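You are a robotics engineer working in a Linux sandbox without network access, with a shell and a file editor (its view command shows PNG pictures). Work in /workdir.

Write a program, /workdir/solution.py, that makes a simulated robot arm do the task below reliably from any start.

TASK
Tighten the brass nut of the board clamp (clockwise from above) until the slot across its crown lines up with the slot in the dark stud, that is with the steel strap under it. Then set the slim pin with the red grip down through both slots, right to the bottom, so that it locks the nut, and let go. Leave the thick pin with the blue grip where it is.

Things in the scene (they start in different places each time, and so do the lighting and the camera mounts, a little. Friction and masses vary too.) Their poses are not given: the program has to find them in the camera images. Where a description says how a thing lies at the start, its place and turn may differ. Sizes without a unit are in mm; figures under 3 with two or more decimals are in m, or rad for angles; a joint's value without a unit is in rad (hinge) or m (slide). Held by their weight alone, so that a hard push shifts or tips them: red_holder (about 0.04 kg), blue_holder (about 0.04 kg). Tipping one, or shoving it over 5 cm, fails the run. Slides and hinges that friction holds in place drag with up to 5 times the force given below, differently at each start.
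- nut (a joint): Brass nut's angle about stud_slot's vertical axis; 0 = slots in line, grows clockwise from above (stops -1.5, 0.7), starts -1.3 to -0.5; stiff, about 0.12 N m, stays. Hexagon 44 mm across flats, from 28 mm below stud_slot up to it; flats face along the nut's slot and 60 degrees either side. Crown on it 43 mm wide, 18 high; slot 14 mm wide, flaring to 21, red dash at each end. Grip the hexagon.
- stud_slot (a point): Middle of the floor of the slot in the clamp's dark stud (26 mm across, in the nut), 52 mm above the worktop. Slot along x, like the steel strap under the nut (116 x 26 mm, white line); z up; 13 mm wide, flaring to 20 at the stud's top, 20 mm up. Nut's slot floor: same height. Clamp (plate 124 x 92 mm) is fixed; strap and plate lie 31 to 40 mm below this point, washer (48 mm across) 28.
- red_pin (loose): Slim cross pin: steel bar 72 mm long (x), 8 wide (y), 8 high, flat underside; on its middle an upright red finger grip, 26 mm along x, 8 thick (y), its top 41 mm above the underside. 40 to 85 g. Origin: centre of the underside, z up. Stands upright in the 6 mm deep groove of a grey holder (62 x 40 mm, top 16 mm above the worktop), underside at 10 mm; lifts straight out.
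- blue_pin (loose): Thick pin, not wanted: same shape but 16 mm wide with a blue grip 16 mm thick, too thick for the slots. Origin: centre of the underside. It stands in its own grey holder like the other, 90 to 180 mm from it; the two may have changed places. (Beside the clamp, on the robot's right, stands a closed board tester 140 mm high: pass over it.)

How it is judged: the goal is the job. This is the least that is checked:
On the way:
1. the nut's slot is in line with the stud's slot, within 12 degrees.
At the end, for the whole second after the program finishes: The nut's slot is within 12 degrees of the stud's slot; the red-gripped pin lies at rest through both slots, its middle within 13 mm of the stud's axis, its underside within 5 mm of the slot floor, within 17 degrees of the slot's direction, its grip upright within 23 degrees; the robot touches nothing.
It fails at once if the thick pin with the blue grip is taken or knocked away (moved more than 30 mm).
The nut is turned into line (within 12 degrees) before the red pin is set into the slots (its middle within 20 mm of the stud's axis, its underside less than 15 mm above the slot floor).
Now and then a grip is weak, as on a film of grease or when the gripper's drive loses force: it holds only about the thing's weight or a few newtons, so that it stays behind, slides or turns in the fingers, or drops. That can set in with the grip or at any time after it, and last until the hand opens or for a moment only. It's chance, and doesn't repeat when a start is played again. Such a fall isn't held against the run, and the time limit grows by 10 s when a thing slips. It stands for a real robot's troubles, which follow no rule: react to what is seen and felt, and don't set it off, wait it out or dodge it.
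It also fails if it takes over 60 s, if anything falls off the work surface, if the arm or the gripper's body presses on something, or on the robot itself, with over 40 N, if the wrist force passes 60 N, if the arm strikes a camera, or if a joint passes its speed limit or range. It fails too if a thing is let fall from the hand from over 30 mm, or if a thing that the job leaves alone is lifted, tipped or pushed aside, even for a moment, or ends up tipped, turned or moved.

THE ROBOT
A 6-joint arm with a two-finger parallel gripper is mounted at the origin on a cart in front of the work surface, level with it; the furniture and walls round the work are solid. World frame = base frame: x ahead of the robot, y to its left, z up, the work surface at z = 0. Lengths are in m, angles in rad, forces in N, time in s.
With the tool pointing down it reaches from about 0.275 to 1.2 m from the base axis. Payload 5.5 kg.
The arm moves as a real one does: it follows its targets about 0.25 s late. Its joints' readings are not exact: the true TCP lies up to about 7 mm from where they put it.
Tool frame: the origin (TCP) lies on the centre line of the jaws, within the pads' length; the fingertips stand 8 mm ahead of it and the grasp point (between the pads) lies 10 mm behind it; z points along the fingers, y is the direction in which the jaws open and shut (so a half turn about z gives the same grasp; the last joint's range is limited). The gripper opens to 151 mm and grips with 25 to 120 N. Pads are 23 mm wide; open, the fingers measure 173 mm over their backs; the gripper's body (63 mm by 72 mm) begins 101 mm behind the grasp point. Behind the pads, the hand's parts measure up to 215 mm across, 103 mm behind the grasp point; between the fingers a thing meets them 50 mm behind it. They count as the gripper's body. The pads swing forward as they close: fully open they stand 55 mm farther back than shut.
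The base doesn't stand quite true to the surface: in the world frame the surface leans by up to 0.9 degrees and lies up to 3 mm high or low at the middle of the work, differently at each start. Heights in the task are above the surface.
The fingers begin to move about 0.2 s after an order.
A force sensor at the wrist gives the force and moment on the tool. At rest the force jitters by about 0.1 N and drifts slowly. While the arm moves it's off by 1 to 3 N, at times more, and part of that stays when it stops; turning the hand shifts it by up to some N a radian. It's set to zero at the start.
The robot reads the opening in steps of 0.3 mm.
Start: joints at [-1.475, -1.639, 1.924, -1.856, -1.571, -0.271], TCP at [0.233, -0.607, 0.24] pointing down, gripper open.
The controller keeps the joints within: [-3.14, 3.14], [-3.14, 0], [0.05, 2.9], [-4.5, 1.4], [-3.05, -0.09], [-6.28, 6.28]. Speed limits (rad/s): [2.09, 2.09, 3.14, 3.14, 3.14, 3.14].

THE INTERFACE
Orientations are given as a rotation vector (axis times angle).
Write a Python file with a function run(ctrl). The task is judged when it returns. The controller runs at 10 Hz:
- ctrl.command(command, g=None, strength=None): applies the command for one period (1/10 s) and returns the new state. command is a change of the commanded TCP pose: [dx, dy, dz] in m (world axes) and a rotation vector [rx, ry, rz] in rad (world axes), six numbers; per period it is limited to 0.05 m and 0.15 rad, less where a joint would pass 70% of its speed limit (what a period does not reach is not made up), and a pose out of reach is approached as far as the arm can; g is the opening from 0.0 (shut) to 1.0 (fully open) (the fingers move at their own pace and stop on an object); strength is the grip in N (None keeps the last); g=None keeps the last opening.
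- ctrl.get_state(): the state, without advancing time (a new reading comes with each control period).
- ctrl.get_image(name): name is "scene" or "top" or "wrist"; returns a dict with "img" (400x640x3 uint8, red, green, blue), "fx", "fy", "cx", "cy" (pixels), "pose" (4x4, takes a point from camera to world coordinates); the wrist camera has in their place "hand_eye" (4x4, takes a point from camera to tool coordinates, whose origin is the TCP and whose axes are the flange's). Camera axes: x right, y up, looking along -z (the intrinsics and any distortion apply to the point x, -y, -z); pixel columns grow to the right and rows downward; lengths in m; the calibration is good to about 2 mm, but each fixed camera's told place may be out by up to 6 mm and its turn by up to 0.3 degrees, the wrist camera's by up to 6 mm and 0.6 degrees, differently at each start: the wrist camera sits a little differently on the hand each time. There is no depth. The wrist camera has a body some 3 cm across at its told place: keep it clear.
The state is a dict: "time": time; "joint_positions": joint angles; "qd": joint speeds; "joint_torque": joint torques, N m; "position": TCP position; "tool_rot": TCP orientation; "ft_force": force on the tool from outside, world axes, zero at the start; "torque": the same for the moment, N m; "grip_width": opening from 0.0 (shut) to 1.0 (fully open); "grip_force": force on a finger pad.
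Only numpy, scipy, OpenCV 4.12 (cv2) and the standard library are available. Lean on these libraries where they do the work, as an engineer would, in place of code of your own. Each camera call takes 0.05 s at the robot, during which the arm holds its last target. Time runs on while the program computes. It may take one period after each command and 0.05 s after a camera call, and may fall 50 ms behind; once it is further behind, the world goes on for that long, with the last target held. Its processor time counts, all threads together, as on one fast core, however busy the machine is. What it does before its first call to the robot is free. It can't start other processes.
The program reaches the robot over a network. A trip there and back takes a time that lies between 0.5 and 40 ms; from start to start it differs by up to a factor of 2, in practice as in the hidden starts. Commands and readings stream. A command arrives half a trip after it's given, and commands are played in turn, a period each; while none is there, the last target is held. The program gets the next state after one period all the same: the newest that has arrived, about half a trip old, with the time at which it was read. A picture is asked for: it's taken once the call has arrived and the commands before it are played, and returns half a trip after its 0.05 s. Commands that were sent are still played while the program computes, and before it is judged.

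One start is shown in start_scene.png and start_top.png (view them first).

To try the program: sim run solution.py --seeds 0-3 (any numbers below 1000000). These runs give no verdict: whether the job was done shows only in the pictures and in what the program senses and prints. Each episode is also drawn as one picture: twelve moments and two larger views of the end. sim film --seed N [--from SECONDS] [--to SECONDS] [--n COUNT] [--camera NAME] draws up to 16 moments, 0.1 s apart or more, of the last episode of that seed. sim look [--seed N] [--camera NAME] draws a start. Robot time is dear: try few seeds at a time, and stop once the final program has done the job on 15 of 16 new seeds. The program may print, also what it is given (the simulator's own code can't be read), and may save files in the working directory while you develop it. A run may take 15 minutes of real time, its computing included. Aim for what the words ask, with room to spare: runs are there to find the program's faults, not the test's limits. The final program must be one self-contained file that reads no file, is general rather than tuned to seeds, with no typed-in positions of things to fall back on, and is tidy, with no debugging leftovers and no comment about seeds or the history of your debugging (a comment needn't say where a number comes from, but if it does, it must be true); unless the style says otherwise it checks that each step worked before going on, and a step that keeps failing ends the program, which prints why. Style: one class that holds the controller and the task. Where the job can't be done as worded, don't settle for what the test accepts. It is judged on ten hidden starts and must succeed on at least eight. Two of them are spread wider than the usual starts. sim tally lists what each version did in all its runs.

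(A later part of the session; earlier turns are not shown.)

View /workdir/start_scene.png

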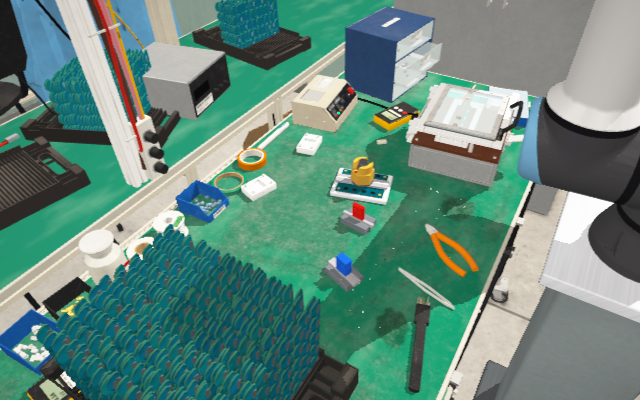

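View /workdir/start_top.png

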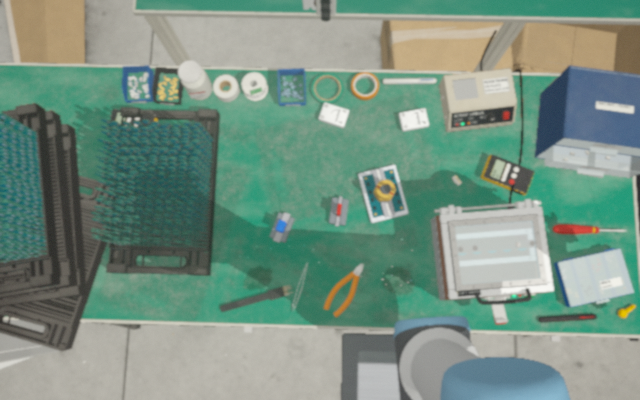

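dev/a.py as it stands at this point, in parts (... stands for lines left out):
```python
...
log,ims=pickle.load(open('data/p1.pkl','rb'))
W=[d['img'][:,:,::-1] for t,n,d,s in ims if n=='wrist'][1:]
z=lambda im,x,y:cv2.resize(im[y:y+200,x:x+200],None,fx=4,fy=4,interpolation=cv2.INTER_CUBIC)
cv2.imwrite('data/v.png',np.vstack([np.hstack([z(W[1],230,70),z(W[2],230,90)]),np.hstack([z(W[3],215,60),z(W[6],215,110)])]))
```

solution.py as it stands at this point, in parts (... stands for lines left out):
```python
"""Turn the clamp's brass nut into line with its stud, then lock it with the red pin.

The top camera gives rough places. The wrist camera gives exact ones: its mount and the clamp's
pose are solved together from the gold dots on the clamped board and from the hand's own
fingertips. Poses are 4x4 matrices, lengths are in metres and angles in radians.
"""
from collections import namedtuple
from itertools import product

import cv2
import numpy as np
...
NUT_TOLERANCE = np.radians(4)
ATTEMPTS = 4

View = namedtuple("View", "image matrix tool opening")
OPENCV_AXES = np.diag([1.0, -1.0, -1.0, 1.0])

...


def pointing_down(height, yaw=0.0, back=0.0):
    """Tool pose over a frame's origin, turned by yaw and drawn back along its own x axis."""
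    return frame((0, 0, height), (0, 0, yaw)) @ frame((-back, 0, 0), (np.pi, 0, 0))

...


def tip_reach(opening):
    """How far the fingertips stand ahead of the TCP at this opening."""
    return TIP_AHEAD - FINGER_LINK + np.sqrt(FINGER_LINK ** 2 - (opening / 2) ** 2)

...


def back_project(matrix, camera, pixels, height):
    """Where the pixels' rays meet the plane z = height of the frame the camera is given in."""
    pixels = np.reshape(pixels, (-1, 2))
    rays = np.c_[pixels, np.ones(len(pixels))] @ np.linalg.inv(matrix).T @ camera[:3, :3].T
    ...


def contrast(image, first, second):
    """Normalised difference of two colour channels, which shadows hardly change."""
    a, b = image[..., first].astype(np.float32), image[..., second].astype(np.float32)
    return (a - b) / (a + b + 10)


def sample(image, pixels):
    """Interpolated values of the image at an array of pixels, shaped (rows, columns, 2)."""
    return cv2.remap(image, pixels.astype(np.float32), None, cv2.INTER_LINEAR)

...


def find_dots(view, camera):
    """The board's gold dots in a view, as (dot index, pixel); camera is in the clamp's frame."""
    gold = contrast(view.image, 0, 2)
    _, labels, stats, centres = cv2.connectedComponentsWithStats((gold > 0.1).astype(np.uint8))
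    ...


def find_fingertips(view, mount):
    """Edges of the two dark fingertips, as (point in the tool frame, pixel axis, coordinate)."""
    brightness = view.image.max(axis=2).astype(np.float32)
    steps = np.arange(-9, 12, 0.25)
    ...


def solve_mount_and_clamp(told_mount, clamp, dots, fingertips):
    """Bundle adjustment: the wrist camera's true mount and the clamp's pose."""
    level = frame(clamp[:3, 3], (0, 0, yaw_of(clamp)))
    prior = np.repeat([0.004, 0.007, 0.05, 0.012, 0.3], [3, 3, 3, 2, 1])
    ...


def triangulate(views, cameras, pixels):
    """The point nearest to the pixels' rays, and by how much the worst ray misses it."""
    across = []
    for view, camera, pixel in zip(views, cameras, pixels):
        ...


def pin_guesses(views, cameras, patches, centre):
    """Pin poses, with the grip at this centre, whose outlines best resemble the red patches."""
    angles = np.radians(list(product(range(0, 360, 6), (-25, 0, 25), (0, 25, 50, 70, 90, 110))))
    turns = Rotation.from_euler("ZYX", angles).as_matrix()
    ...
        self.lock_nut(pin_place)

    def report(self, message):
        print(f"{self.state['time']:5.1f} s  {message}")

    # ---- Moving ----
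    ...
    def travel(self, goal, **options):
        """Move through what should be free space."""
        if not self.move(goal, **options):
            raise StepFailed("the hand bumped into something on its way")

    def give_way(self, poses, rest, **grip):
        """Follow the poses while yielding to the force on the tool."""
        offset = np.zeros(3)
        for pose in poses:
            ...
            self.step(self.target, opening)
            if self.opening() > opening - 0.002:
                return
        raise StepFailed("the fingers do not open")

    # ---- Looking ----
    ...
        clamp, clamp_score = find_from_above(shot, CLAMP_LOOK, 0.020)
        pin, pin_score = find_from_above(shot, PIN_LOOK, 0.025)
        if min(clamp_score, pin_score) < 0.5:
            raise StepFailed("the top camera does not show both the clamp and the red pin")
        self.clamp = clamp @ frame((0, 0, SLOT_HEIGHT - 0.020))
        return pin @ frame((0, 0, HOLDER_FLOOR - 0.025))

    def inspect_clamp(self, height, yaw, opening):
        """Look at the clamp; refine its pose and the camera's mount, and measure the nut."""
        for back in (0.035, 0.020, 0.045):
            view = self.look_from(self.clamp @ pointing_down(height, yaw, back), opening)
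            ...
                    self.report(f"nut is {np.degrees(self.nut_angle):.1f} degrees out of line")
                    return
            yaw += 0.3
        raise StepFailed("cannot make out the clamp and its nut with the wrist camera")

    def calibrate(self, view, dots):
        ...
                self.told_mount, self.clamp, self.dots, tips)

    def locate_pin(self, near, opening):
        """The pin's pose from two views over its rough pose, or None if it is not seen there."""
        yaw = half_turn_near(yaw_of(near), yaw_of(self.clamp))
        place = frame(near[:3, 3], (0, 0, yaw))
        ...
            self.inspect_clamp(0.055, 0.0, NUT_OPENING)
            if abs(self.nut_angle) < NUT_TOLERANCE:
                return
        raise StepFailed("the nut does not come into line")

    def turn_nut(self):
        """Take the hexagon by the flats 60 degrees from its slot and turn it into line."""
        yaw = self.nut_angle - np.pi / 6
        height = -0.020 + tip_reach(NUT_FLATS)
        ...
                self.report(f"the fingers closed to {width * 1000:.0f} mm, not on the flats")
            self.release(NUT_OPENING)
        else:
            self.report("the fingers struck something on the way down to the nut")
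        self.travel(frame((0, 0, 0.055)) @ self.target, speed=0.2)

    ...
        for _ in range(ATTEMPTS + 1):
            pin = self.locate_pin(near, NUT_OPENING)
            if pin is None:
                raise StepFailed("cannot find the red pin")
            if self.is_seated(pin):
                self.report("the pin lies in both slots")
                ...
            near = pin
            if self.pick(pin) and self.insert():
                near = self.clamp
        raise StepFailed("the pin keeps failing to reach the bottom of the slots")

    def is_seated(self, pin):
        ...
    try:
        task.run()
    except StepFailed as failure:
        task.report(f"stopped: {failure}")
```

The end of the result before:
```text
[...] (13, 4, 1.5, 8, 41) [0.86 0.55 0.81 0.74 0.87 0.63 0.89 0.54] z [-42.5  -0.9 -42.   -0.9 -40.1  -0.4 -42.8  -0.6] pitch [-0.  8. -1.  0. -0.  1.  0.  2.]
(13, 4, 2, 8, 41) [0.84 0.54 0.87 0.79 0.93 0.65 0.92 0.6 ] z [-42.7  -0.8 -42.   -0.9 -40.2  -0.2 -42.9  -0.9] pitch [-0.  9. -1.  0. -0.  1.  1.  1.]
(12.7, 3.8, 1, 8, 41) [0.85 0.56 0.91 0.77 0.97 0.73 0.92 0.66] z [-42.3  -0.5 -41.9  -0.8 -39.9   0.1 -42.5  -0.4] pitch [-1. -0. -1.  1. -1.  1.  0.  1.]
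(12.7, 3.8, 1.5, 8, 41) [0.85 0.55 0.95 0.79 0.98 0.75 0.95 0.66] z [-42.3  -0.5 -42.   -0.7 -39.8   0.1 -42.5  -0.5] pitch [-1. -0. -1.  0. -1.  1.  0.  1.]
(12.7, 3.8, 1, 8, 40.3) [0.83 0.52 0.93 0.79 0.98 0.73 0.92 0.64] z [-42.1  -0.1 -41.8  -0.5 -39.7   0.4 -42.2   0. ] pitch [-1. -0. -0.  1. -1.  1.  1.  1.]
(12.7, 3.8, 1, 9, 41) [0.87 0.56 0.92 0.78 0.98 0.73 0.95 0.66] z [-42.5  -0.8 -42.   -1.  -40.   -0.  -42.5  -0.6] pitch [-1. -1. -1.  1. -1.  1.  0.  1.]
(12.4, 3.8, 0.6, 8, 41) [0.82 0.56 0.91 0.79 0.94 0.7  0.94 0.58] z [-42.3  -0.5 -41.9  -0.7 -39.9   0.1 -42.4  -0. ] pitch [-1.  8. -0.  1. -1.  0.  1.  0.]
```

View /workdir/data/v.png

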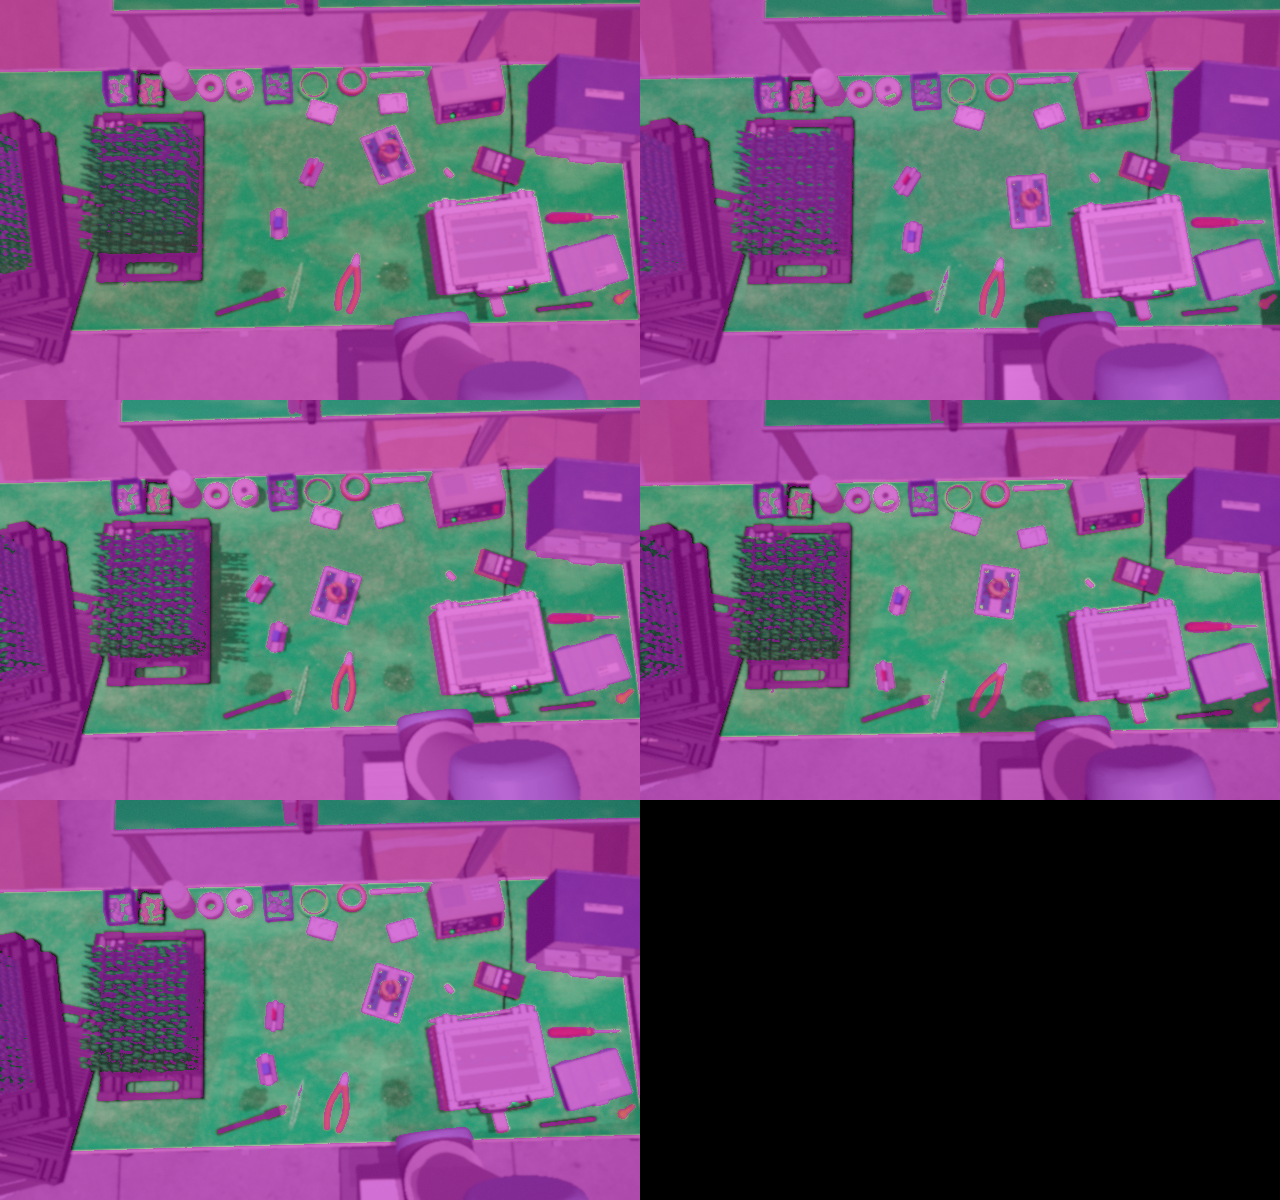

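```bash
cd /workdir; cp solution.py dev/v1.py; cat > solution.py <<'E'
"""Turn the clamp's brass nut into line with its stud, then lock it with the red pin.

The top camera gives rough places and a map of the clutter. The wrist camera gives exact places:
its mount and the clamp's pose are solved together from the gold dots on the clamped board and
from the hand's own fingertips. A pin that slips from the hand is looked for and taken again; if
it lies on its side, it is taken by the ends of its grip and stood up by tilting the hand.

Poses are 4x4 matrices, lengths are in metres, angles in radians and forces in newtons.
"""
from collections import namedtuple
from itertools import product

import cv2
import numpy as np
from scipy import ndimage
from scipy.optimize import least_squares
from scipy.spatial.transform import Rotation

# The hand, in the tool frame.
FULL_OPENING = 0.151
FINGER_LINK = 0.080          # radius of the arc on which the pads swing
TIP_AHEAD = 0.008
PAD_HALF_WIDTH = 0.0115
HAND_BOXES = (               # x, y and z ranges, with the fingers about 40 mm apart
    ((-0.012, 0.012), (-0.033, 0.033), (-0.030, 0.005)),     # fingertips
    ((-0.022, 0.022), (-0.058, 0.058), (-0.110, -0.030)),    # finger links
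    ((-0.050, 0.050), (-0.050, 0.050), (-0.400, -0.110)),    # body and wrist
    ((0.050, 0.125), (-0.030, 0.030), (-0.245, -0.185)))     # camera

# The clamp, in the frame of the stud's slot.
SLOT_HEIGHT = 0.052          # above the worktop
PLATE_SIZE = (0.124, 0.092)
STRAP_SIZE = (0.116, 0.026)
STRAP_TOP = -0.031
BOARD_TOP = -0.038
STUD_TOP = 0.020
NUT_FLATS = 0.044
DOT_RADIUS = 0.003
DOTS = np.array([(x, y, BOARD_TOP) for x, y in product((0.045, -0.045), (0.032, -0.032))])

# The pin, in its own frame, and its holder.
PIN_LENGTH = 0.072
PIN_THICKNESS = 0.008
PIN_TOP = 0.041
GRIP_LENGTH = 0.026
GRIP_CORNERS = np.array([    # as it shows in the pictures, with its upright edges rounded off
    (sx * x, sy * y, z) for sx, sy, (x, y), z in product(
        (-1, 1), (-1, 1), ((0.0127, 0.0023), (0.0112, 0.0038)), (PIN_THICKNESS, PIN_TOP))])
GRIP_CENTRE = GRIP_CORNERS.mean(axis=0)
HOLDER_SIZE = (0.062, 0.040)
HOLDER_HEIGHT = 0.016

# Top views, as (size, colour) of centred rectangles from the lowest to the highest.
WORKTOP_COLOUR = (70, 160, 115)
CLAMP_LOOK = ((PLATE_SIZE, (230, 230, 225)), ((0.104, 0.076), (35, 115, 120)),
              (STRAP_SIZE, (200, 200, 200)), ((0.042, 0.042), (190, 140, 50)))
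PIN_LOOK = ((HOLDER_SIZE, (150, 150, 150)), ((PIN_LENGTH, PIN_THICKNESS), (200, 200, 200)),
            ((0.028, 0.010), (220, 40, 40)))
PLAN_CELL = 0.003
PLAN_HEIGHT = 0.020

# Moving and gripping.
PERIOD = 0.1
TOP_SPEED = 0.45
TOP_TURN_RATE = 1.35
BUMP_FORCE = 15.0            # stops a move through free space
TOUCH_FORCE = 7.0            # stops a move close to things
FEEL_FORCE = 3.0             # stops a slow move that expects to touch
COMPLIANCE = 1e-5            # distance yielded per newton and period
NUT_OPENING = 0.066
NUT_TOLERANCE = np.radians(4)
PIN_OPENING = 0.040
CARRY_HEIGHT = 0.076         # TCP above the slot floor
ATTEMPTS = 5

OPENCV_AXES = np.diag([1.0, -1.0, -1.0, 1.0])
View = namedtuple("View", "image matrix tool opening")
Grasp = namedtuple("Grasp", "pose width strength")       # pose: the tool in the pin's frame


# ---- Geometry ----

def frame(position=(0, 0, 0), rotvec=(0, 0, 0)):
    pose = np.eye(4)
    pose[:3, :3] = Rotation.from_rotvec(rotvec).as_matrix()
    pose[:3, 3] = position
    return pose


def from_angles(position, angles):
    return frame(position, Rotation.from_euler("ZYX", angles).as_rotvec())


def angles_of(pose):
    """Yaw, pitch and roll."""
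    return Rotation.from_matrix(pose[:3, :3]).as_euler("ZYX")


def yaw_of(pose):
    return np.arctan2(pose[1, 0], pose[0, 0])


def turned(yaw):
    return frame(rotvec=(0, 0, yaw))


def raised(pose, height):
    return frame((0, 0, height)) @ pose


def pointing_down(height, yaw=0.0, back=0.0):
    """Tool pose over a frame's origin, turned by yaw and drawn back along its own x axis."""
    return frame((0, 0, height), (0, 0, yaw)) @ frame((-back, 0, 0), (np.pi, 0, 0))


def transform(pose, points):
    return np.asarray(points) @ pose[:3, :3].T + pose[:3, 3]


def turn_between(start, end):
    return Rotation.from_matrix(end[:3, :3] @ start[:3, :3].T).as_rotvec()


def wrap_near(angle, reference, period=2 * np.pi):
    return reference + (angle - reference + period / 2) % period - period / 2


def within(pose, size, points, margin=0.0):
    """Which points lie over a rectangle centred on the pose."""
    local = transform(np.linalg.inv(pose), points)[..., :2]
    return np.all(abs(local) < np.array(size) / 2 + margin, axis=-1)


def tip_reach(opening):
    """How far the fingertips stand ahead of the TCP at this opening."""
    return TIP_AHEAD - FINGER_LINK + np.sqrt(FINGER_LINK ** 2 - (opening / 2) ** 2)


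def end_grasp(lean):
    """Grasp on the two ends of the grip of a pin that lies with its y axis up. The hand leans
    by this angle from the pin's z axis; the pads' lowest corners stay just above the support."""
    corner = frame((0, 0.001 - PIN_THICKNESS / 2, PIN_TOP - 0.003), (-lean, 0, 0))
    tool = pointing_down(tip_reach(GRIP_LENGTH), np.pi / 2, -PAD_HALF_WIDTH)
    return Grasp(corner @ tool, GRIP_LENGTH, 50)


# The fingertips stay 5 mm above the stud when the pin is seated.
SIDE_GRASP = Grasp(pointing_down(STUD_TOP + 0.005 + TIP_AHEAD), PIN_THICKNESS, 30)
HAND_POINTS = np.array([point for box in HAND_BOXES for point in product(
    *(np.linspace(low, high, int((high - low) / 0.015) + 2) for low, high in box))])


# ---- Pictures ----

def camera_matrix(shot):
    return np.array([[shot["fx"], 0, shot["cx"]], [0, shot["fy"], shot["cy"]], [0, 0, 1]])


def project(matrix, camera, points):
    rays = (np.asarray(points) - camera[:3, 3]) @ camera[:3, :3] @ matrix.T
    return rays[..., :2] / rays[..., 2:]


def back_project(matrix, camera, pixels, height):
    """Where the pixels' rays meet the plane z = height of the frame the camera is given in."""
    rays = np.c_[pixels, np.ones(len(pixels))] @ np.linalg.inv(matrix).T @ camera[:3, :3].T
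    return camera[:3, 3] + rays * (height - camera[2, 3]) / rays[:, 2:]


def triangulate(views, cameras, pixels):
    """The point nearest to the pixels' rays, and by how much the worst ray misses it."""
    across = []
    for view, camera, pixel in zip(views, cameras, pixels):
        ray = camera[:3, :3] @ np.linalg.solve(view.matrix, np.r_[pixel, 1])
        across.append(np.eye(3) - np.outer(ray, ray) / (ray @ ray))
    point = np.linalg.solve(sum(across), sum(a @ c[:3, 3] for a, c in zip(across, cameras)))
    return point, max(np.linalg.norm(a @ (point - c[:3, 3])) for a, c in zip(across, cameras))


def contrast(image, first, second):
    """Normalised difference of two colour channels, which shadows hardly change."""
    a, b = image[..., first].astype(np.float32), image[..., second].astype(np.float32)
    return (a - b) / (a + b + 10)


def sample(image, pixels):
    """Interpolated values of the image at an array of pixels, shaped (rows, columns, 2)."""
    return cv2.remap(image, pixels.astype(np.float32), None, cv2.INTER_LINEAR)


def blobs(mask, view, camera, height):
    """Label image of a mask's blobs, with their centre pixels, places and areas at this height."""
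    _, labels, stats, centres = cv2.connectedComponentsWithStats(mask.astype(np.uint8))
    places = back_project(view.matrix, camera, centres, height)
    depths = (places - camera[:3, 3]) @ camera[:3, 2]
    return labels, centres, places, stats[:, cv2.CC_STAT_AREA] * (depths / view.matrix[0, 0]) ** 2


# ---- The worktop from above ----

def rectify(shot):
    """A fixed camera's picture as a plan on a world grid: the plan and its cells' places."""
    matrix, camera = camera_matrix(shot), shot["pose"] @ OPENCV_AXES
    rows, columns = shot["img"].shape[:2]
    seen = back_project(matrix, camera, list(product((0, columns), (0, rows))), PLAN_HEIGHT)
    xs, ys = (np.arange(seen[:, i].min(), seen[:, i].max(), PLAN_CELL) for i in (0, 1))
    grid = np.stack(np.meshgrid(xs, ys, [PLAN_HEIGHT], indexing="ij"), -1)[:, :, 0]
    return sample(shot["img"], project(matrix, camera, grid)), grid


def find_in_plan(plan, grid, look):
    """Match a thing's top view against the plan: its pose on the worktop, and the score."""
    half = int(0.62 * look[0][0][0] / PLAN_CELL)
    fine = np.arange(-3 * half - 1, 3 * half + 2) * PLAN_CELL / 3
    points = np.stack(np.meshgrid(fine, fine, [0], indexing="ij"), -1)[:, :, 0]
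    matches = []
    for yaw in np.radians(np.arange(-90, 90, 10)):
        template = np.full(points.shape, WORKTOP_COLOUR, np.uint8)
        for size, colour in look:
            template[within(turned(yaw), size, points)] = colour
        template = cv2.resize(template, (2 * half + 1,) * 2, interpolation=cv2.INTER_AREA)
        _, score, _, (j, i) = cv2.minMaxLoc(cv2.matchTemplate(plan, template, cv2.TM_CCOEFF_NORMED))
        matches.append((frame(grid[i + half, j + half] * (1, 1, 0), (0, 0, yaw)), score))
    return max(matches, key=lambda match: match[1])


def clutter_heights(plan, grid, clamp, holder):
    """Cautious heights of all but the clamp: the wider a thing, the higher it is taken to be."""
    green = (contrast(plan, 1, 0) > 0.06) & (contrast(plan, 1, 2) > 0.06)
    on_holder = within(holder, HOLDER_SIZE, grid, 0.012)
    labels, _ = ndimage.label(ndimage.binary_opening(
        green | on_holder | within(clamp, PLATE_SIZE, grid, 0.012), iterations=2))
    worktop = labels == np.argmax(np.bincount(labels[labels > 0]))
    depth = ndimage.distance_transform_edt(~worktop, PLAN_CELL)
    heights = np.where(on_holder, HOLDER_HEIGHT, 0.0)
    for radius, height in ((0.004, 0.025), (0.011, 0.055), (0.032, 0.150)):
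        heights[ndimage.distance_transform_edt(depth < radius, PLAN_CELL) < radius + 0.012] = height
    return heights


# ---- The clamp in the wrist camera ----

def find_dots(view, camera):
    """The board's gold dots in a view, as (dot index, pixel); camera is in the clamp's frame."""
    _, centres, places, areas = blobs(contrast(view.image, 0, 2) > 0.1, view, camera, BOARD_TOP)
    size = areas / (np.pi * DOT_RADIUS ** 2)
    likely = (size > 0.6) & (size < 1.8) & (np.hypot(*places.T[:2]) < 0.1)
    centres, places = centres[likely], places[likely]
    best = []
    for place, dot in product(places, DOTS):
        if np.linalg.norm(place - dot) < 0.040:
            gaps = np.linalg.norm((DOTS + place - dot)[:, None] - places, axis=2)
            found = [(k, centres[row.argmin()]) for k, row in enumerate(gaps) if row.min() < 0.014]
            best = max(best, found, key=len)
    return best


def find_fingertips(view, mount):
    """Edges of the two dark fingertips, as (point in the tool frame, pixel axis, coordinate)."""
    brightness = view.image.max(axis=2).astype(np.float32)
    steps = np.arange(-9, 12, 0.25)
    edges = []
    for side in (-1, 1):
        tip = np.array([0, side * view.opening / 2, tip_reach(view.opening)])
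        inner_edge = (tip, 0, np.array([-side, 0]))
        front_edge = (tip + (PAD_HALF_WIDTH, side * 0.006, 0), 1, np.array([0, -1]))
        for point, axis, outward in (inner_edge, front_edge):
            pixel = project(view.matrix, mount, point)
            lanes = np.arange(-1, 2)[:, None, None] * outward[::-1]
            profile = sample(brightness, pixel + steps[:, None] * outward + lanes).mean(axis=0)
            dark = profile[:6].mean()
            rise = np.argmax(profile > dark + 20)
            bright = profile[rise:rise + 12].max()
            if dark < 90 and bright > dark + 40:
                step = steps[np.argmax(profile > (dark + bright) / 2)] - 0.125
                edges.append((point, axis, pixel[axis] + step * outward[axis]))
    return edges


def solve_mount_and_clamp(told_mount, clamp, dots, fingertips):
    """Bundle adjustment: the wrist camera's true mount and the clamp's pose."""
    level = frame(clamp[:3, 3], (0, 0, yaw_of(clamp)))
    spread = np.repeat([0.004, 0.007, 0.05, 0.012, 0.3], [3, 3, 3, 2, 1])

    def unpack(x):
        return told_mount @ frame(x[:3], x[3:6]), level @ frame(x[6:9], x[9:])

    def residuals(x):
        mount, pose = unpack(x * spread)
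        points = transform(pose, DOTS)
        errors = [project(view.matrix, view.tool @ mount, points[k]) - pixel
                  for view, k, pixel in dots]
        errors += [[project(view.matrix, mount, point)[axis] - seen]
                   for view, point, axis, seen in fingertips]
        return np.r_[np.concatenate(errors) / 0.4, x]

    rough = least_squares(residuals, np.zeros(12))
    return unpack(least_squares(residuals, rough.x, loss="cauchy", f_scale=2.0).x * spread)


def find_nut_angle(view, camera):
    """How far the nut's slot lies anticlockwise of the stud's, from its red dashes, or None."""
    red = np.argwhere(contrast(view.image, 0, 1) > 0.38)[:, ::-1]
    places = back_project(view.matrix, camera, red, 0.0) @ (1, 1j, 0)
    dashes = places[(abs(places) > 0.011) & (abs(places) < 0.025)]
    if len(dashes) < 12:
        return None
    direction = np.mean((dashes / abs(dashes)) ** 2)
    mid_range = 0.4
    return wrap_near(np.angle(direction) / 2, mid_range, np.pi) if abs(direction) > 0.9 else None


# ---- The pin in the wrist camera ----

def red_patches(view, camera, height):
    """Red patches of about the size of the pin's grip, as (place at this height, pixels)."""
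    red = contrast(view.image, 0, 1)
    labels, _, places, areas = blobs(red > 0.36, view, camera, height)
    return [(places[i], np.argwhere(labels == i)[:, ::-1])
            for i in np.flatnonzero((areas > 1e-4) & (areas < 16e-4))
            if np.mean(red[labels == i] > 0.5) > 0.4]


def pin_guesses(views, cameras, patches, centre):
    """Pin poses, with the grip at this centre, whose outlines best resemble the red patches."""
    angles = np.radians(list(product(range(0, 360, 6), (-25, 0, 25), (0, 25, 50, 70, 90, 110))))
    turns = Rotation.from_euler("ZYX", angles).as_matrix()
    corners = (GRIP_CORNERS - GRIP_CENTRE) @ turns.transpose(0, 2, 1) + centre
    bearings = np.radians(np.arange(0, 360, 15))
    directions = np.array([np.cos(bearings), np.sin(bearings)])
    misfit = 2.0 * abs(angles[:, 1])
    for view, camera, pixels in zip(views, cameras, patches):
        extents = (project(view.matrix, camera, corners) @ directions).max(axis=1)
        misfit += (extents - (pixels @ directions).max(axis=0)).std(axis=1)
    for _ in range(8):
        best = misfit.argmin()
        misfit[turns[:, :, 2] @ turns[best, :, 2] > 0.92] = np.inf
        yield from_angles(centre, angles[best]) @ frame(-GRIP_CENTRE)


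def pin_outline(view, camera):
    """Points on the pin's edges that this camera, given in the pin's frame, should see; with
    the edges' directions, and whether each point is on the red grip."""
    corners = project(view.matrix, camera, GRIP_CORNERS).astype(np.float32)
    hull = cv2.convexHull(corners, returnPoints=False)[:, 0]
    outline = []
    for a, b in zip(hull, np.roll(hull, -1)):
        count = int(min(np.linalg.norm(corners[b] - corners[a]) // 5, 5))
        edge = GRIP_CORNERS[b] - GRIP_CORNERS[a]
        outline += [(GRIP_CORNERS[a] + edge * (i + 1) / (count + 1), edge, True)
                    for i in range(count)]

    half, ahead = PIN_THICKNESS / 2, np.array([1.0, 0, 0])
    facing = max(np.array([(0, 1, 0), (0, -1, 0), (0, 0, 1), (0, 0, -1)]), key=camera[:3, 3].dot)
    middle, sideways = (0, 0, half) + half * facing, np.cross(facing, ahead)
    bar = [(middle + end * x * ahead + side * half * sideways, ahead, False)
           for end, side, x in product((-1, 1), (-1, 1), (0.018, 0.023, 0.028, 0.033))]
    bar += [(middle + end * PIN_LENGTH / 2 * ahead + side * 0.001 * sideways, sideways, False)
            for end, side in product((-1, 1), (-1, 1))]
    outline += [entry for entry in bar if cv2.pointPolygonTest(
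        corners[hull], project(view.matrix, camera, entry[0]), True) < -2]
    return map(np.array, zip(*outline))


def match_edges(view, camera, reach):
    """Look for the pin's edges within reach pixels of where they should be. Returns the model
    points, the edges' normals, the pixels found, their weights, and which are on the grip."""
    points, tangents, on_grip = pin_outline(view, camera)
    pixels = project(view.matrix, camera, points)
    along = project(view.matrix, camera, points + 1e-3 * tangents) - pixels
    along /= np.linalg.norm(along, axis=1, keepdims=True)
    normals = along[:, ::-1] * (1, -1)
    steps = np.arange(-reach - 1, reach + 1.01, 0.25)
    lanes = pixels[:, None] + steps[:, None] * normals[:, None]
    colours = np.mean([sample(view.image, lanes + k * along[:, None]) for k in (-1, 0, 1)], axis=0)
    change = colours[:, :-8] - colours[:, 8:]
    strength = np.where(on_grip[:, None], np.maximum(change[..., 0] - change[..., 1], 0),
                        np.linalg.norm(change, axis=2) / np.sqrt(3))
    peaks = np.maximum(strength - 0.8 * strength.max(axis=1, keepdims=True), 0) + 1e-6
    offsets = peaks @ steps[4:-4] / peaks.sum(axis=1)
    weights = np.clip((strength.max(axis=1) - 10) / 25, 0, 1)
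    return points, normals, pixels + offsets[:, None] * normals, weights, on_grip


def fit_pin(views, cameras, pin, keep_tilt=False):
    """Pull a guess at the pin's pose onto its edges: the pose, and a score from 0 to 1."""
    def moved(x):
        centre = transform(pin, GRIP_CENTRE)
        return frame(centre + x[:3], x[3:]) @ frame(-centre) @ pin

    def edge_errors(pose):
        return np.concatenate([
            np.sum((project(view.matrix, camera, transform(pose, points)) - found) * normals, 1)
            for view, camera, (points, normals, found, _, _) in zip(views, cameras, edges)])

    def residuals(x):
        stiffness = 1000 if keep_tilt else 3
        return np.r_[weights * edge_errors(moved(x)), 30 * x[:3], stiffness * x[3:5]]

    for reach in (6, 4, 2.5):
        edges = [match_edges(view, np.linalg.inv(pin) @ camera, reach)
                 for view, camera in zip(views, cameras)]
        weights, on_grip = (np.concatenate([found[i] for found in edges]) for i in (3, 4))
        pin = moved(least_squares(residuals, np.zeros(6), x_scale=np.repeat([0.001, 0.03], 3),
                                  loss="soft_l1", f_scale=0.5, max_nfev=6).x)
    fits = weights * (abs(edge_errors(pin)) < 1.0)
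    return pin, np.average(fits, weights=np.where(on_grip, 2, 1))


def find_pin(views, cameras, expected):
    """The pin's pose from two views, with its grip not far from the expected point, or None."""
    fits = []
    for pair in product(*(red_patches(v, c, expected[2]) for v, c in zip(views, cameras))):
        patches = [pixels for _, pixels in pair]
        centre, miss = triangulate(views, cameras, [pixels.mean(axis=0) for pixels in patches])
        if miss < 0.005 and np.linalg.norm(centre - expected) < 0.13:
            fits += [fit_pin(views, cameras, guess)
                     for guess in pin_guesses(views, cameras, patches, centre)]
    if not fits:
        return None
    pin, score = max(fits, key=lambda fit: fit[1])
    # Most often it stands upright or lies flat: prefer that if it fits about as well.
    yaw, _, roll = angles_of(pin)
    square = from_angles(transform(pin, GRIP_CENTRE), (yaw, 0, roll - wrap_near(roll, 0, np.pi / 2)))
    level, level_score = fit_pin(views, cameras, square @ frame(-GRIP_CENTRE), keep_tilt=True)
    if max(score, level_score) < 0.45:
        return None
    return level if level_score > score - 0.08 else pin


def grip_mark(view, mount):
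    """The picture row at which the held pin's red grip ends, ahead of the fingertips."""
    ends = project(view.matrix, mount, [(PAD_HALF_WIDTH, 0, TIP_AHEAD), (0.030, 0, 0.045)])
    line = np.linspace(*ends, 160)
    return line[np.argmin(sample(contrast(view.image, 0, 1), line[None])[0] > 0.3), 1]


class NutLocker:
    """Holds the controller and carries out the task. A step that cannot be made to work raises
    RuntimeError with the reason."""

    def __init__(self, ctrl):
        self.ctrl = ctrl
        self.state = ctrl.get_state()
        self.target = self.tool()            # the commanded tool pose
        self.felt = np.zeros(3)              # the force that last stopped a move
        self.held_width = None               # of the pin, while it is being carried
        self.told_mount = self.mount = None  # the wrist camera in the tool frame
        self.clamp = self.nut_angle = None
        self.clamp_views, self.dots = [], []
        self.grid = self.clutter = self.clamp_in_plan = None

    def run(self):
        try:
            holder = self.survey()
            self.align_nut()
            self.lock_nut(holder)
            self.report("done: the pin lies at the bottom of both slots")
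        except RuntimeError as failure:
            self.report(f"stopped: {failure}")

    def report(self, message):
        print(f"{self.state['time']:5.1f} s  {message}")

    # ---- Moving ----

    def tool(self):
        return frame(self.state["position"], self.state["tool_rot"])

    def opening(self):
        return self.state["grip_width"] * FULL_OPENING

    def pin_lost(self):
        return self.held_width is not None and self.opening() < self.held_width - 0.006

    def arrived(self):
        tool = self.tool()
        return (np.linalg.norm(tool[:3, 3] - self.target[:3, 3]) < 0.0004
                and np.linalg.norm(turn_between(tool, self.target)) < 0.002)

    def step(self, pose, opening=None, strength=None):
        change = np.r_[pose[:3, 3] - self.target[:3, 3], turn_between(self.target, pose)]
        share = None if opening is None else opening / FULL_OPENING
        self.state = self.ctrl.command(change, share, strength)
        self.target = pose

    def path(self, goal, speed=TOP_SPEED, turn_rate=TOP_TURN_RATE, ramp=3):
        """Poses, a period apart, on the straight way to the goal. Yaw and tilt change evenly;
        the yaw goes the long way round where the short way would wind up the last joint."""
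        joints = self.state["joint_positions"]
        origin, first = self.target[:3, 3], angles_of(self.target)
        first[0] = wrap_near(first[0], joints[0] - joints[5])
        last = wrap_near(angles_of(goal), first)
        if abs(last[0]) > 1.5 * np.pi:
            last[0] = wrap_near(last[0], 0)
        shift, turn = goal[:3, 3] - origin, last - first
        duration = max(np.linalg.norm(shift) / speed, np.linalg.norm(turn) / turn_rate)
        pace = np.convolve(np.ones(int(duration / PERIOD) + 1), np.ones(ramp))
        return [from_angles(origin + share * shift, first + share * turn)
                for share in np.cumsum(pace) / pace.sum()]

    def move(self, goal, speed=TOP_SPEED, turn_rate=TOP_TURN_RATE, opening=None,
             limit=BUMP_FORCE, settle=True):
        """Move to the goal. Stops and returns False on meeting a force or losing the pin."""
        rest = self.state["ft_force"]
        poses = self.path(goal, speed, turn_rate)
        for count, pose in enumerate(poses + [goal] * (12 if settle else 0)):
            if count >= len(poses) and self.arrived():
                break
            self.step(pose, opening)
            self.felt = self.state["ft_force"] - rest
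            if np.linalg.norm(self.felt) > limit or self.pin_lost():
                for back in self.path(self.tool(), ramp=1):
                    self.step(back)
                return False
        return True

    def travel(self, goal, **options):
        """Move through what should be free space. Returns False if the pin was lost."""
        if not self.move(goal, **options) and not self.pin_lost():
            raise RuntimeError("the hand bumped into something on its way")
        return not self.pin_lost()

    def feel_down(self, goal, margin):
        """Lower the hand, slowly from margin above the goal, until it touches something or is
        a little below the goal. Returns whether it touched."""
        return not (self.move(raised(goal, margin), 0.08, limit=TOUCH_FORCE)
                    and self.move(raised(goal, -0.004), 0.007, limit=FEEL_FORCE))

    def give_way(self, poses, rest, **fingers):
        """Follow the poses while yielding to the force on the tool."""
        offset = np.zeros(3)
        for pose in poses:
            force = self.state["ft_force"] - rest
            offset += COMPLIANCE * (force - np.clip(force, -2, 2))
            self.step(frame(offset) @ pose, **fingers)

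    def grip(self, width, strength, rest):
        """Close the fingers gently, then firmly. Returns whether they stopped at this width."""
        self.give_way([self.target] * 4, rest, opening=0.0, strength=25)
        for _ in range(10):
            before = self.opening()
            self.give_way([self.target], rest)
            if abs(self.opening() - before) < 0.0005:
                break
        if abs(self.opening() - width) > 0.004:
            self.report(f"the fingers stopped at {self.opening() * 1000:.0f} mm, "
                        f"not at {width * 1000:.0f} mm")
            return False
        self.give_way([self.target] * 3, rest, strength=strength)
        return True

    def let_go(self, opening, height):
        """Open the fingers, then lift the hand straight up to this height above the slot."""
        self.held_width = None
        for _ in range(15):
            self.step(self.target, opening)
            if self.opening() > opening - 0.002:
                self.travel(self.at_height(self.target, height), speed=0.2, settle=False)
                return
        raise RuntimeError("the fingers do not open")

    def at_height(self, pose, height):
        """The pose, moved straight up or down to this height above the slot floor."""
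        return raised(pose, self.clamp[2, 3] + height - pose[2, 3])

    # ---- Looking ----

    def survey(self):
        """Map the worktop with the top camera, and return the rough pose of the pin's holder."""
        plan, self.grid = rectify(self.ctrl.get_image("top"))
        self.clamp_in_plan, clamp_score = find_in_plan(plan, self.grid, CLAMP_LOOK)
        holder, holder_score = find_in_plan(plan, self.grid, PIN_LOOK)
        if min(clamp_score, holder_score) < 0.45:
            raise RuntimeError("the top camera does not show both the clamp and the red pin")
        self.clutter = clutter_heights(plan, self.grid, self.clamp_in_plan, holder)
        self.clamp = raised(self.clamp_in_plan, SLOT_HEIGHT)
        return holder

    def look(self):
        shot = self.ctrl.get_image("wrist")
        self.state = self.ctrl.get_state()
        if self.mount is None:
            self.told_mount = self.mount = shot["hand_eye"] @ OPENCV_AXES
        return View(shot["img"], camera_matrix(shot), self.tool(), self.opening())

    def look_from(self, pose, opening):
        self.travel(pose, opening=opening)
        return self.look()

    def camera_on_clamp(self, view):
        return np.linalg.inv(self.clamp) @ view.tool @ self.mount

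    def inspect_clamp(self, height, yaw, opening):
        """Look at the clamp; refine its pose and the camera's mount, and measure the nut."""
        for turn, back in ((0, 0.035), (0.4, 0.020), (-0.4, 0.045)):
            view = self.look_from(self.clamp @ pointing_down(height, yaw + turn, back), opening)
            dots = find_dots(view, self.camera_on_clamp(view))
            if len(dots) >= 3:
                self.calibrate(view, dots)
                self.nut_angle = find_nut_angle(view, self.camera_on_clamp(view))
                if self.nut_angle is not None:
                    return
        raise RuntimeError("cannot make out the clamp and its nut with the wrist camera")

    def calibrate(self, view, dots):
        self.clamp_views.append(view)
        self.dots += [(view, *dot) for dot in dots]
        self.mount, self.clamp = solve_mount_and_clamp(self.told_mount, self.clamp, self.dots, [])
        if len(self.clamp_views) > 1:    # only now is the mount known well enough to find them
            tips = [(v, *edge) for v in self.clamp_views for edge in find_fingertips(v, self.mount)]
            self.mount, self.clamp = solve_mount_and_clamp(
                self.told_mount, self.clamp, self.dots, tips)

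    def inspect_pin(self, near):
        """The pin's pose from two views over its rough pose, or None if it is not seen there."""
        yaw = wrap_near(yaw_of(near), yaw_of(self.clamp), np.pi)
        place = self.at_height(frame(near[:3, 3], (0, 0, yaw)), -0.010)
        stand = place @ frame((-0.025, 0, 0.090))
        # Only the last joint turns between the views, so the arm's errors spare the baseline.
        swing = np.copysign(0.5, yaw_of(self.target) - yaw)
        views = [self.look_from(stand @ pointing_down(0, turn), PIN_OPENING)
                 for turn in (swing, -swing)]
        return find_pin(views, [view.tool @ self.mount for view in views], place[:3, 3])

    def locate_pin(self, near):
        """The pin's pose. If it is not at the expected place, look round from higher up."""
        pin = self.inspect_pin(near)
        if pin is not None:
            return pin
        self.report("the pin is not where it was expected; looking round")
        view = self.look_from(
            self.at_height(frame(near[:3, 3]) @ pointing_down(0, 0, 0.030), 0.200), FULL_OPENING)
        patches = red_patches(view, view.tool @ self.mount, self.clamp[2, 3] - 0.030)
        places = [place for place, _ in patches if self.obstacle_heights(place[None])[0] < 0.1]
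        for place in sorted(places, key=lambda place: np.linalg.norm(place - near[:3, 3]))[:2]:
            pin = self.inspect_pin(frame(place))
            if pin is not None:
                return pin
        raise RuntimeError("cannot find the red pin")

    # ---- Keeping clear ----

    def plan_offset(self):
        """From the world as the arm finds it to the top camera's plan."""
        return (self.clamp_in_plan[:3, 3] - self.clamp[:3, 3]) * (1, 1, 0)

    def obstacle_heights(self, points):
        """Heights above the worktop of what stands at the points."""
        cells = (points + self.plan_offset() - self.grid[0, 0])[:, :2] / PLAN_CELL
        heights = ndimage.map_coordinates(self.clutter, cells.T, order=0, mode="nearest")
        heights[within(self.clamp, PLATE_SIZE, points)] = SLOT_HEIGHT + BOARD_TOP
        heights[within(self.clamp, STRAP_SIZE, points)] = SLOT_HEIGHT + STRAP_TOP
        heights[np.hypot(*(points - self.clamp[:3, 3]).T[:2]) < 0.028] = SLOT_HEIGHT + STUD_TOP
        return heights

    def hand_fits(self, tool):
        """Whether the hand can be lowered to this pose: not too steeply tilted, and clear."""
        points = transform(tool, HAND_POINTS)
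        obstacles = self.obstacle_heights(points)
        clear = points[:, 2] - self.clamp[2, 3] + SLOT_HEIGHT > obstacles - 0.008
        return -tool[2, 2] > np.cos(np.radians(72)) and np.all(clear | (obstacles == 0))

    def free_spot(self, near):
        """The point of the worktop that best combines room round it with nearness."""
        taken = (self.clutter > 0) | within(self.clamp_in_plan, PLATE_SIZE, self.grid)
        room = np.minimum(ndimage.distance_transform_edt(~taken, PLAN_CELL), 0.075)
        merit = room - 0.1 * np.linalg.norm(self.grid - near, axis=2)
        spot = self.grid.reshape(-1, 3)[merit.argmax()] - self.plan_offset()
        return self.at_height(frame(spot), -SLOT_HEIGHT)

    # ---- The nut ----

    def align_nut(self):
        self.inspect_clamp(0.120, -0.8, FULL_OPENING)
        self.inspect_clamp(0.060, self.nut_angle - np.pi / 6, NUT_OPENING)
        for attempt in range(ATTEMPTS + 1):
            self.report(f"the nut is {np.degrees(self.nut_angle):.1f} degrees out of line")
            if abs(self.nut_angle) < NUT_TOLERANCE:
                return
            if attempt < ATTEMPTS:
                self.turn_nut()
                self.inspect_clamp(0.055, 0.0, NUT_OPENING)
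        raise RuntimeError("the nut does not come into line")

    def turn_nut(self):
        """Take the hexagon by the flats 60 degrees from its slot and turn it into line."""
        hold = self.clamp @ pointing_down(tip_reach(NUT_FLATS) - 0.020, self.nut_angle - np.pi / 6)
        self.travel(self.at_height(hold, STUD_TOP + 0.020), opening=NUT_OPENING)
        if self.move(hold, 0.08, limit=TOUCH_FORCE):
            rest = self.state["ft_force"]
            if self.grip(NUT_FLATS, 60, rest):
                goal = self.target @ turned(self.nut_angle)
                self.give_way(self.path(goal, turn_rate=0.8) + [goal] * 5, rest)
        else:
            self.report("the fingers struck something on the way down to the nut")
        self.let_go(NUT_OPENING, STUD_TOP + 0.025)

    # ---- The pin ----

    def lock_nut(self, near):
        for attempt in range(ATTEMPTS + 1):
            pin = self.locate_pin(near)
            if self.is_seated(pin):
                return
            if attempt < ATTEMPTS:
                near = self.transfer(*self.plan_transfer(pin))
        raise RuntimeError("the pin keeps failing to reach the bottom of the slots")

    def is_seated(self, pin):
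        pose = np.linalg.inv(self.clamp) @ pin
        self.report("the pin is at ({:.1f}, {:.1f}, {:.1f}) mm from the slot, tilted {:.0f} degrees"
                    .format(*pose[:3, 3] * 1000, np.degrees(np.arccos(min(pose[2, 2], 1)))))
        return (np.hypot(*pose[:2, 3]) < 0.007 and abs(pose[2, 3]) < 0.003
                and abs(pose[0, 0]) > np.cos(np.radians(10)) and pose[2, 2] > np.cos(np.radians(12)))

    def plan_transfer(self, pin):
        """The pin's pose, the way to hold it, and the pose to set it down in."""
        slot = self.clamp @ turned(self.nut_angle / 2)
        if pin[2, 2] > np.cos(np.radians(40)):
            return (pin if pin[:3, 0] @ slot[:3, 0] > 0 else pin @ turned(np.pi)), SIDE_GRASP, slot
        if pin[2, 1] < 0:
            pin = pin @ turned(np.pi)
        options = [(end_grasp(np.radians(lean)), goal)
                   for lean, goal in product((60, 50, 70), (slot, slot @ turned(np.pi)))]
        # If there is no room to stand it up from where it lies, first lay it somewhere else.
        lying = self.free_spot(pin[:3, 3]) @ frame((0, 0, PIN_THICKNESS / 2), (np.pi / 2, 0, 0))
        options += [(end_grasp(np.radians(lean)), lying) for lean in (85, 60, 40)]
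        for grasp, goal in options:
            if self.hand_fits(pin @ grasp.pose) and self.hand_fits(goal @ grasp.pose):
                return pin, grasp, goal
        raise RuntimeError("the pin lies where the hand has no room to take it")

    def transfer(self, pin, grasp, goal):
        """Take the pin and set it down at the goal. Returns where to look for it next."""
        near = pin
        if self.pick(pin, grasp):
            in_hand = np.linalg.inv(pin) @ self.tool()
            mark = grip_mark(self.look(), self.mount)
            if self.carry(goal @ in_hand):
                slipped = abs(grip_mark(self.look(), self.mount) - mark) > 1.0
                if slipped:
                    self.report("the pin has shifted in the fingers")
                self.set_down(goal @ in_hand, 0.020 if slipped or grasp is not SIDE_GRASP else 0.003)
                near = goal
            if self.pin_lost():
                self.report("the pin has slipped out of the fingers")
                near = self.tool()
        self.let_go(PIN_OPENING, CARRY_HEIGHT)
        return near

    def pick(self, pin, grasp):
        hold = pin @ grasp.pose
        if grasp is not SIDE_GRASP:
            self.travel(self.at_height(hold, CARRY_HEIGHT), turn_rate=1.2, settle=False)
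        self.travel(raised(hold, 0.030), opening=PIN_OPENING)
        if grasp is SIDE_GRASP:
            if not self.move(hold, 0.08, limit=TOUCH_FORCE):
                self.report("the fingers struck something on the way down to the pin")
                return False
        else:
            # Find the support by touch, then leave room for the pads to swing forward.
            swing = tip_reach(grasp.width) - tip_reach(PIN_OPENING)
            touched = self.feel_down(hold, 0.003)
            self.move(raised(self.tool(), swing + 0.0007) if touched else hold)
        if self.grip(grasp.width, grasp.strength, self.state["ft_force"]):
            self.held_width = grasp.width
        return self.held_width is not None

    def carry(self, goal):
        """Lift the pin and bring the hand over the goal. Returns whether it is still held."""
        above = self.at_height(goal, CARRY_HEIGHT)
        if not self.travel(self.at_height(self.target, CARRY_HEIGHT), speed=0.15, settle=False):
            return False
        if -above[2, 2] < np.cos(np.radians(30)):    # swing round first, and only then lean over
            upright = frame(above[:3, 3]) @ pointing_down(0, yaw_of(above))
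            if not self.travel(upright, speed=0.3, turn_rate=1.2, settle=False):
                return False
        return self.travel(above, speed=0.3, turn_rate=0.9)

    def set_down(self, goal, margin):
        """Lower the pin until it rests. If a slot's flare pushes it aside, go along with that."""
        across = self.clamp[:3, 1]
        for _ in range(3):
            touched = self.feel_down(goal, margin)
            short = self.tool()[2, 3] - goal[2, 3]
            push = self.felt @ across
            if self.pin_lost() or not touched or short < 0.004 or abs(push) < self.felt[2] / 2:
                return
            goal, margin = frame(np.copysign(0.002, push) * across) @ goal, short + 0.001


def run(ctrl):
    NutLocker(ctrl).run()
E
cat > dev/h.py <<'E'
exec(open('dev/ld.py').read())
cv2.setNumThreads(1)
T=[]
for n in (0,1,2,3,4):
    D=load(n);V=D['V'];c=D['clamp'];m=D['mount']
    t=time.time();plan,grid=rectify(D['ims'][0][1]); cp,s1=find_in_plan(plan,grid,CLAMP_LOOK); h,s2=find_in_plan(plan,grid,PIN_LOOK);t1=time.time(); H=clutter_heights(plan,grid,cp,h)
    print(n,s1,s2,(cp-c)[:2,3]*1e3,t1-t,time.time()-t1)
    T.append(np.hstack([plan[::-1,::-1,::-1],cv2.applyColorMap((H/.15*255).astype(np.uint8)[::-1,::-1],cv2.COLORMAP_JET)])[:380,:1100])
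    for vs in (V[3:5],V[-2:]):
        t=time.time();p=find_pin(vs,[v.tool@m for v in vs],transform(vs[0].tool,[0,0,.06])); p=inv(c)@p; print('   ',p[:3,3]*1e3,eul(p),time.time()-t)
w=min(t.shape[1] for t in T)
cv2.imwrite('data/v.png',np.vstack([t[:,:w] for t in T[:4]]))
E
python3 dev/h.py
```

View /workdir/data/v.png

```text
0 0.7963811755180359 0.8588904738426208 [-8.81 10.16] 0.6863324642181396 0.03651928901672363
    [ 27.55 186.5  -44.85] [135.1    0.08   0.05] 0.11401081085205078
    [-0.09 -0.36 -2.61] [ 0.33 -0.03 -0.08] 0.1105189323425293
1 0.7539814114570618 0.8370227217674255 [-3.96 -3.45] 0.7905654907226562 0.04093027114868164
    [ 70.87 289.04 -42.37] [-35.83   0.88  -0.57] 0.12798571586608887
    [-0.12 -0.41 -0.45] [-0.1   1.07  0.04] 0.1250462532043457
2 0.8133224248886108 0.7399813532829285 [0.59 1.56] 0.7318027019500732 0.03283882141113281
    [-41.11 182.6  -41.66] [163.95  -0.16   0.43] 0.11382579803466797
    [ 0.31 -0.25 -0.59] [-179.     -0.28    0.38] 0.1161947250366211
3 0.8091375231742859 0.8581939339637756 [-6.53  1.96] 0.7267591953277588 0.033237457275390625
    [-245.24  233.22  -39.71] [17.86  0.45 -0.23] 0.11335015296936035
    [ 0.28 -0.18  0.1 ] [179.77  -0.36   0.36] 0.112640380859375
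4 0.8254331350326538 0.866310715675354 [-12.05   2.56] 0.7160696983337402 0.03208041191101074
    [-135.78  240.02  -42.37] [14.27  0.05  0.24] 0.11340713500976562
    [ 0.7   0.13 -0.57] [-179.66   -0.11   -0.22] 0.11557531356811523
```

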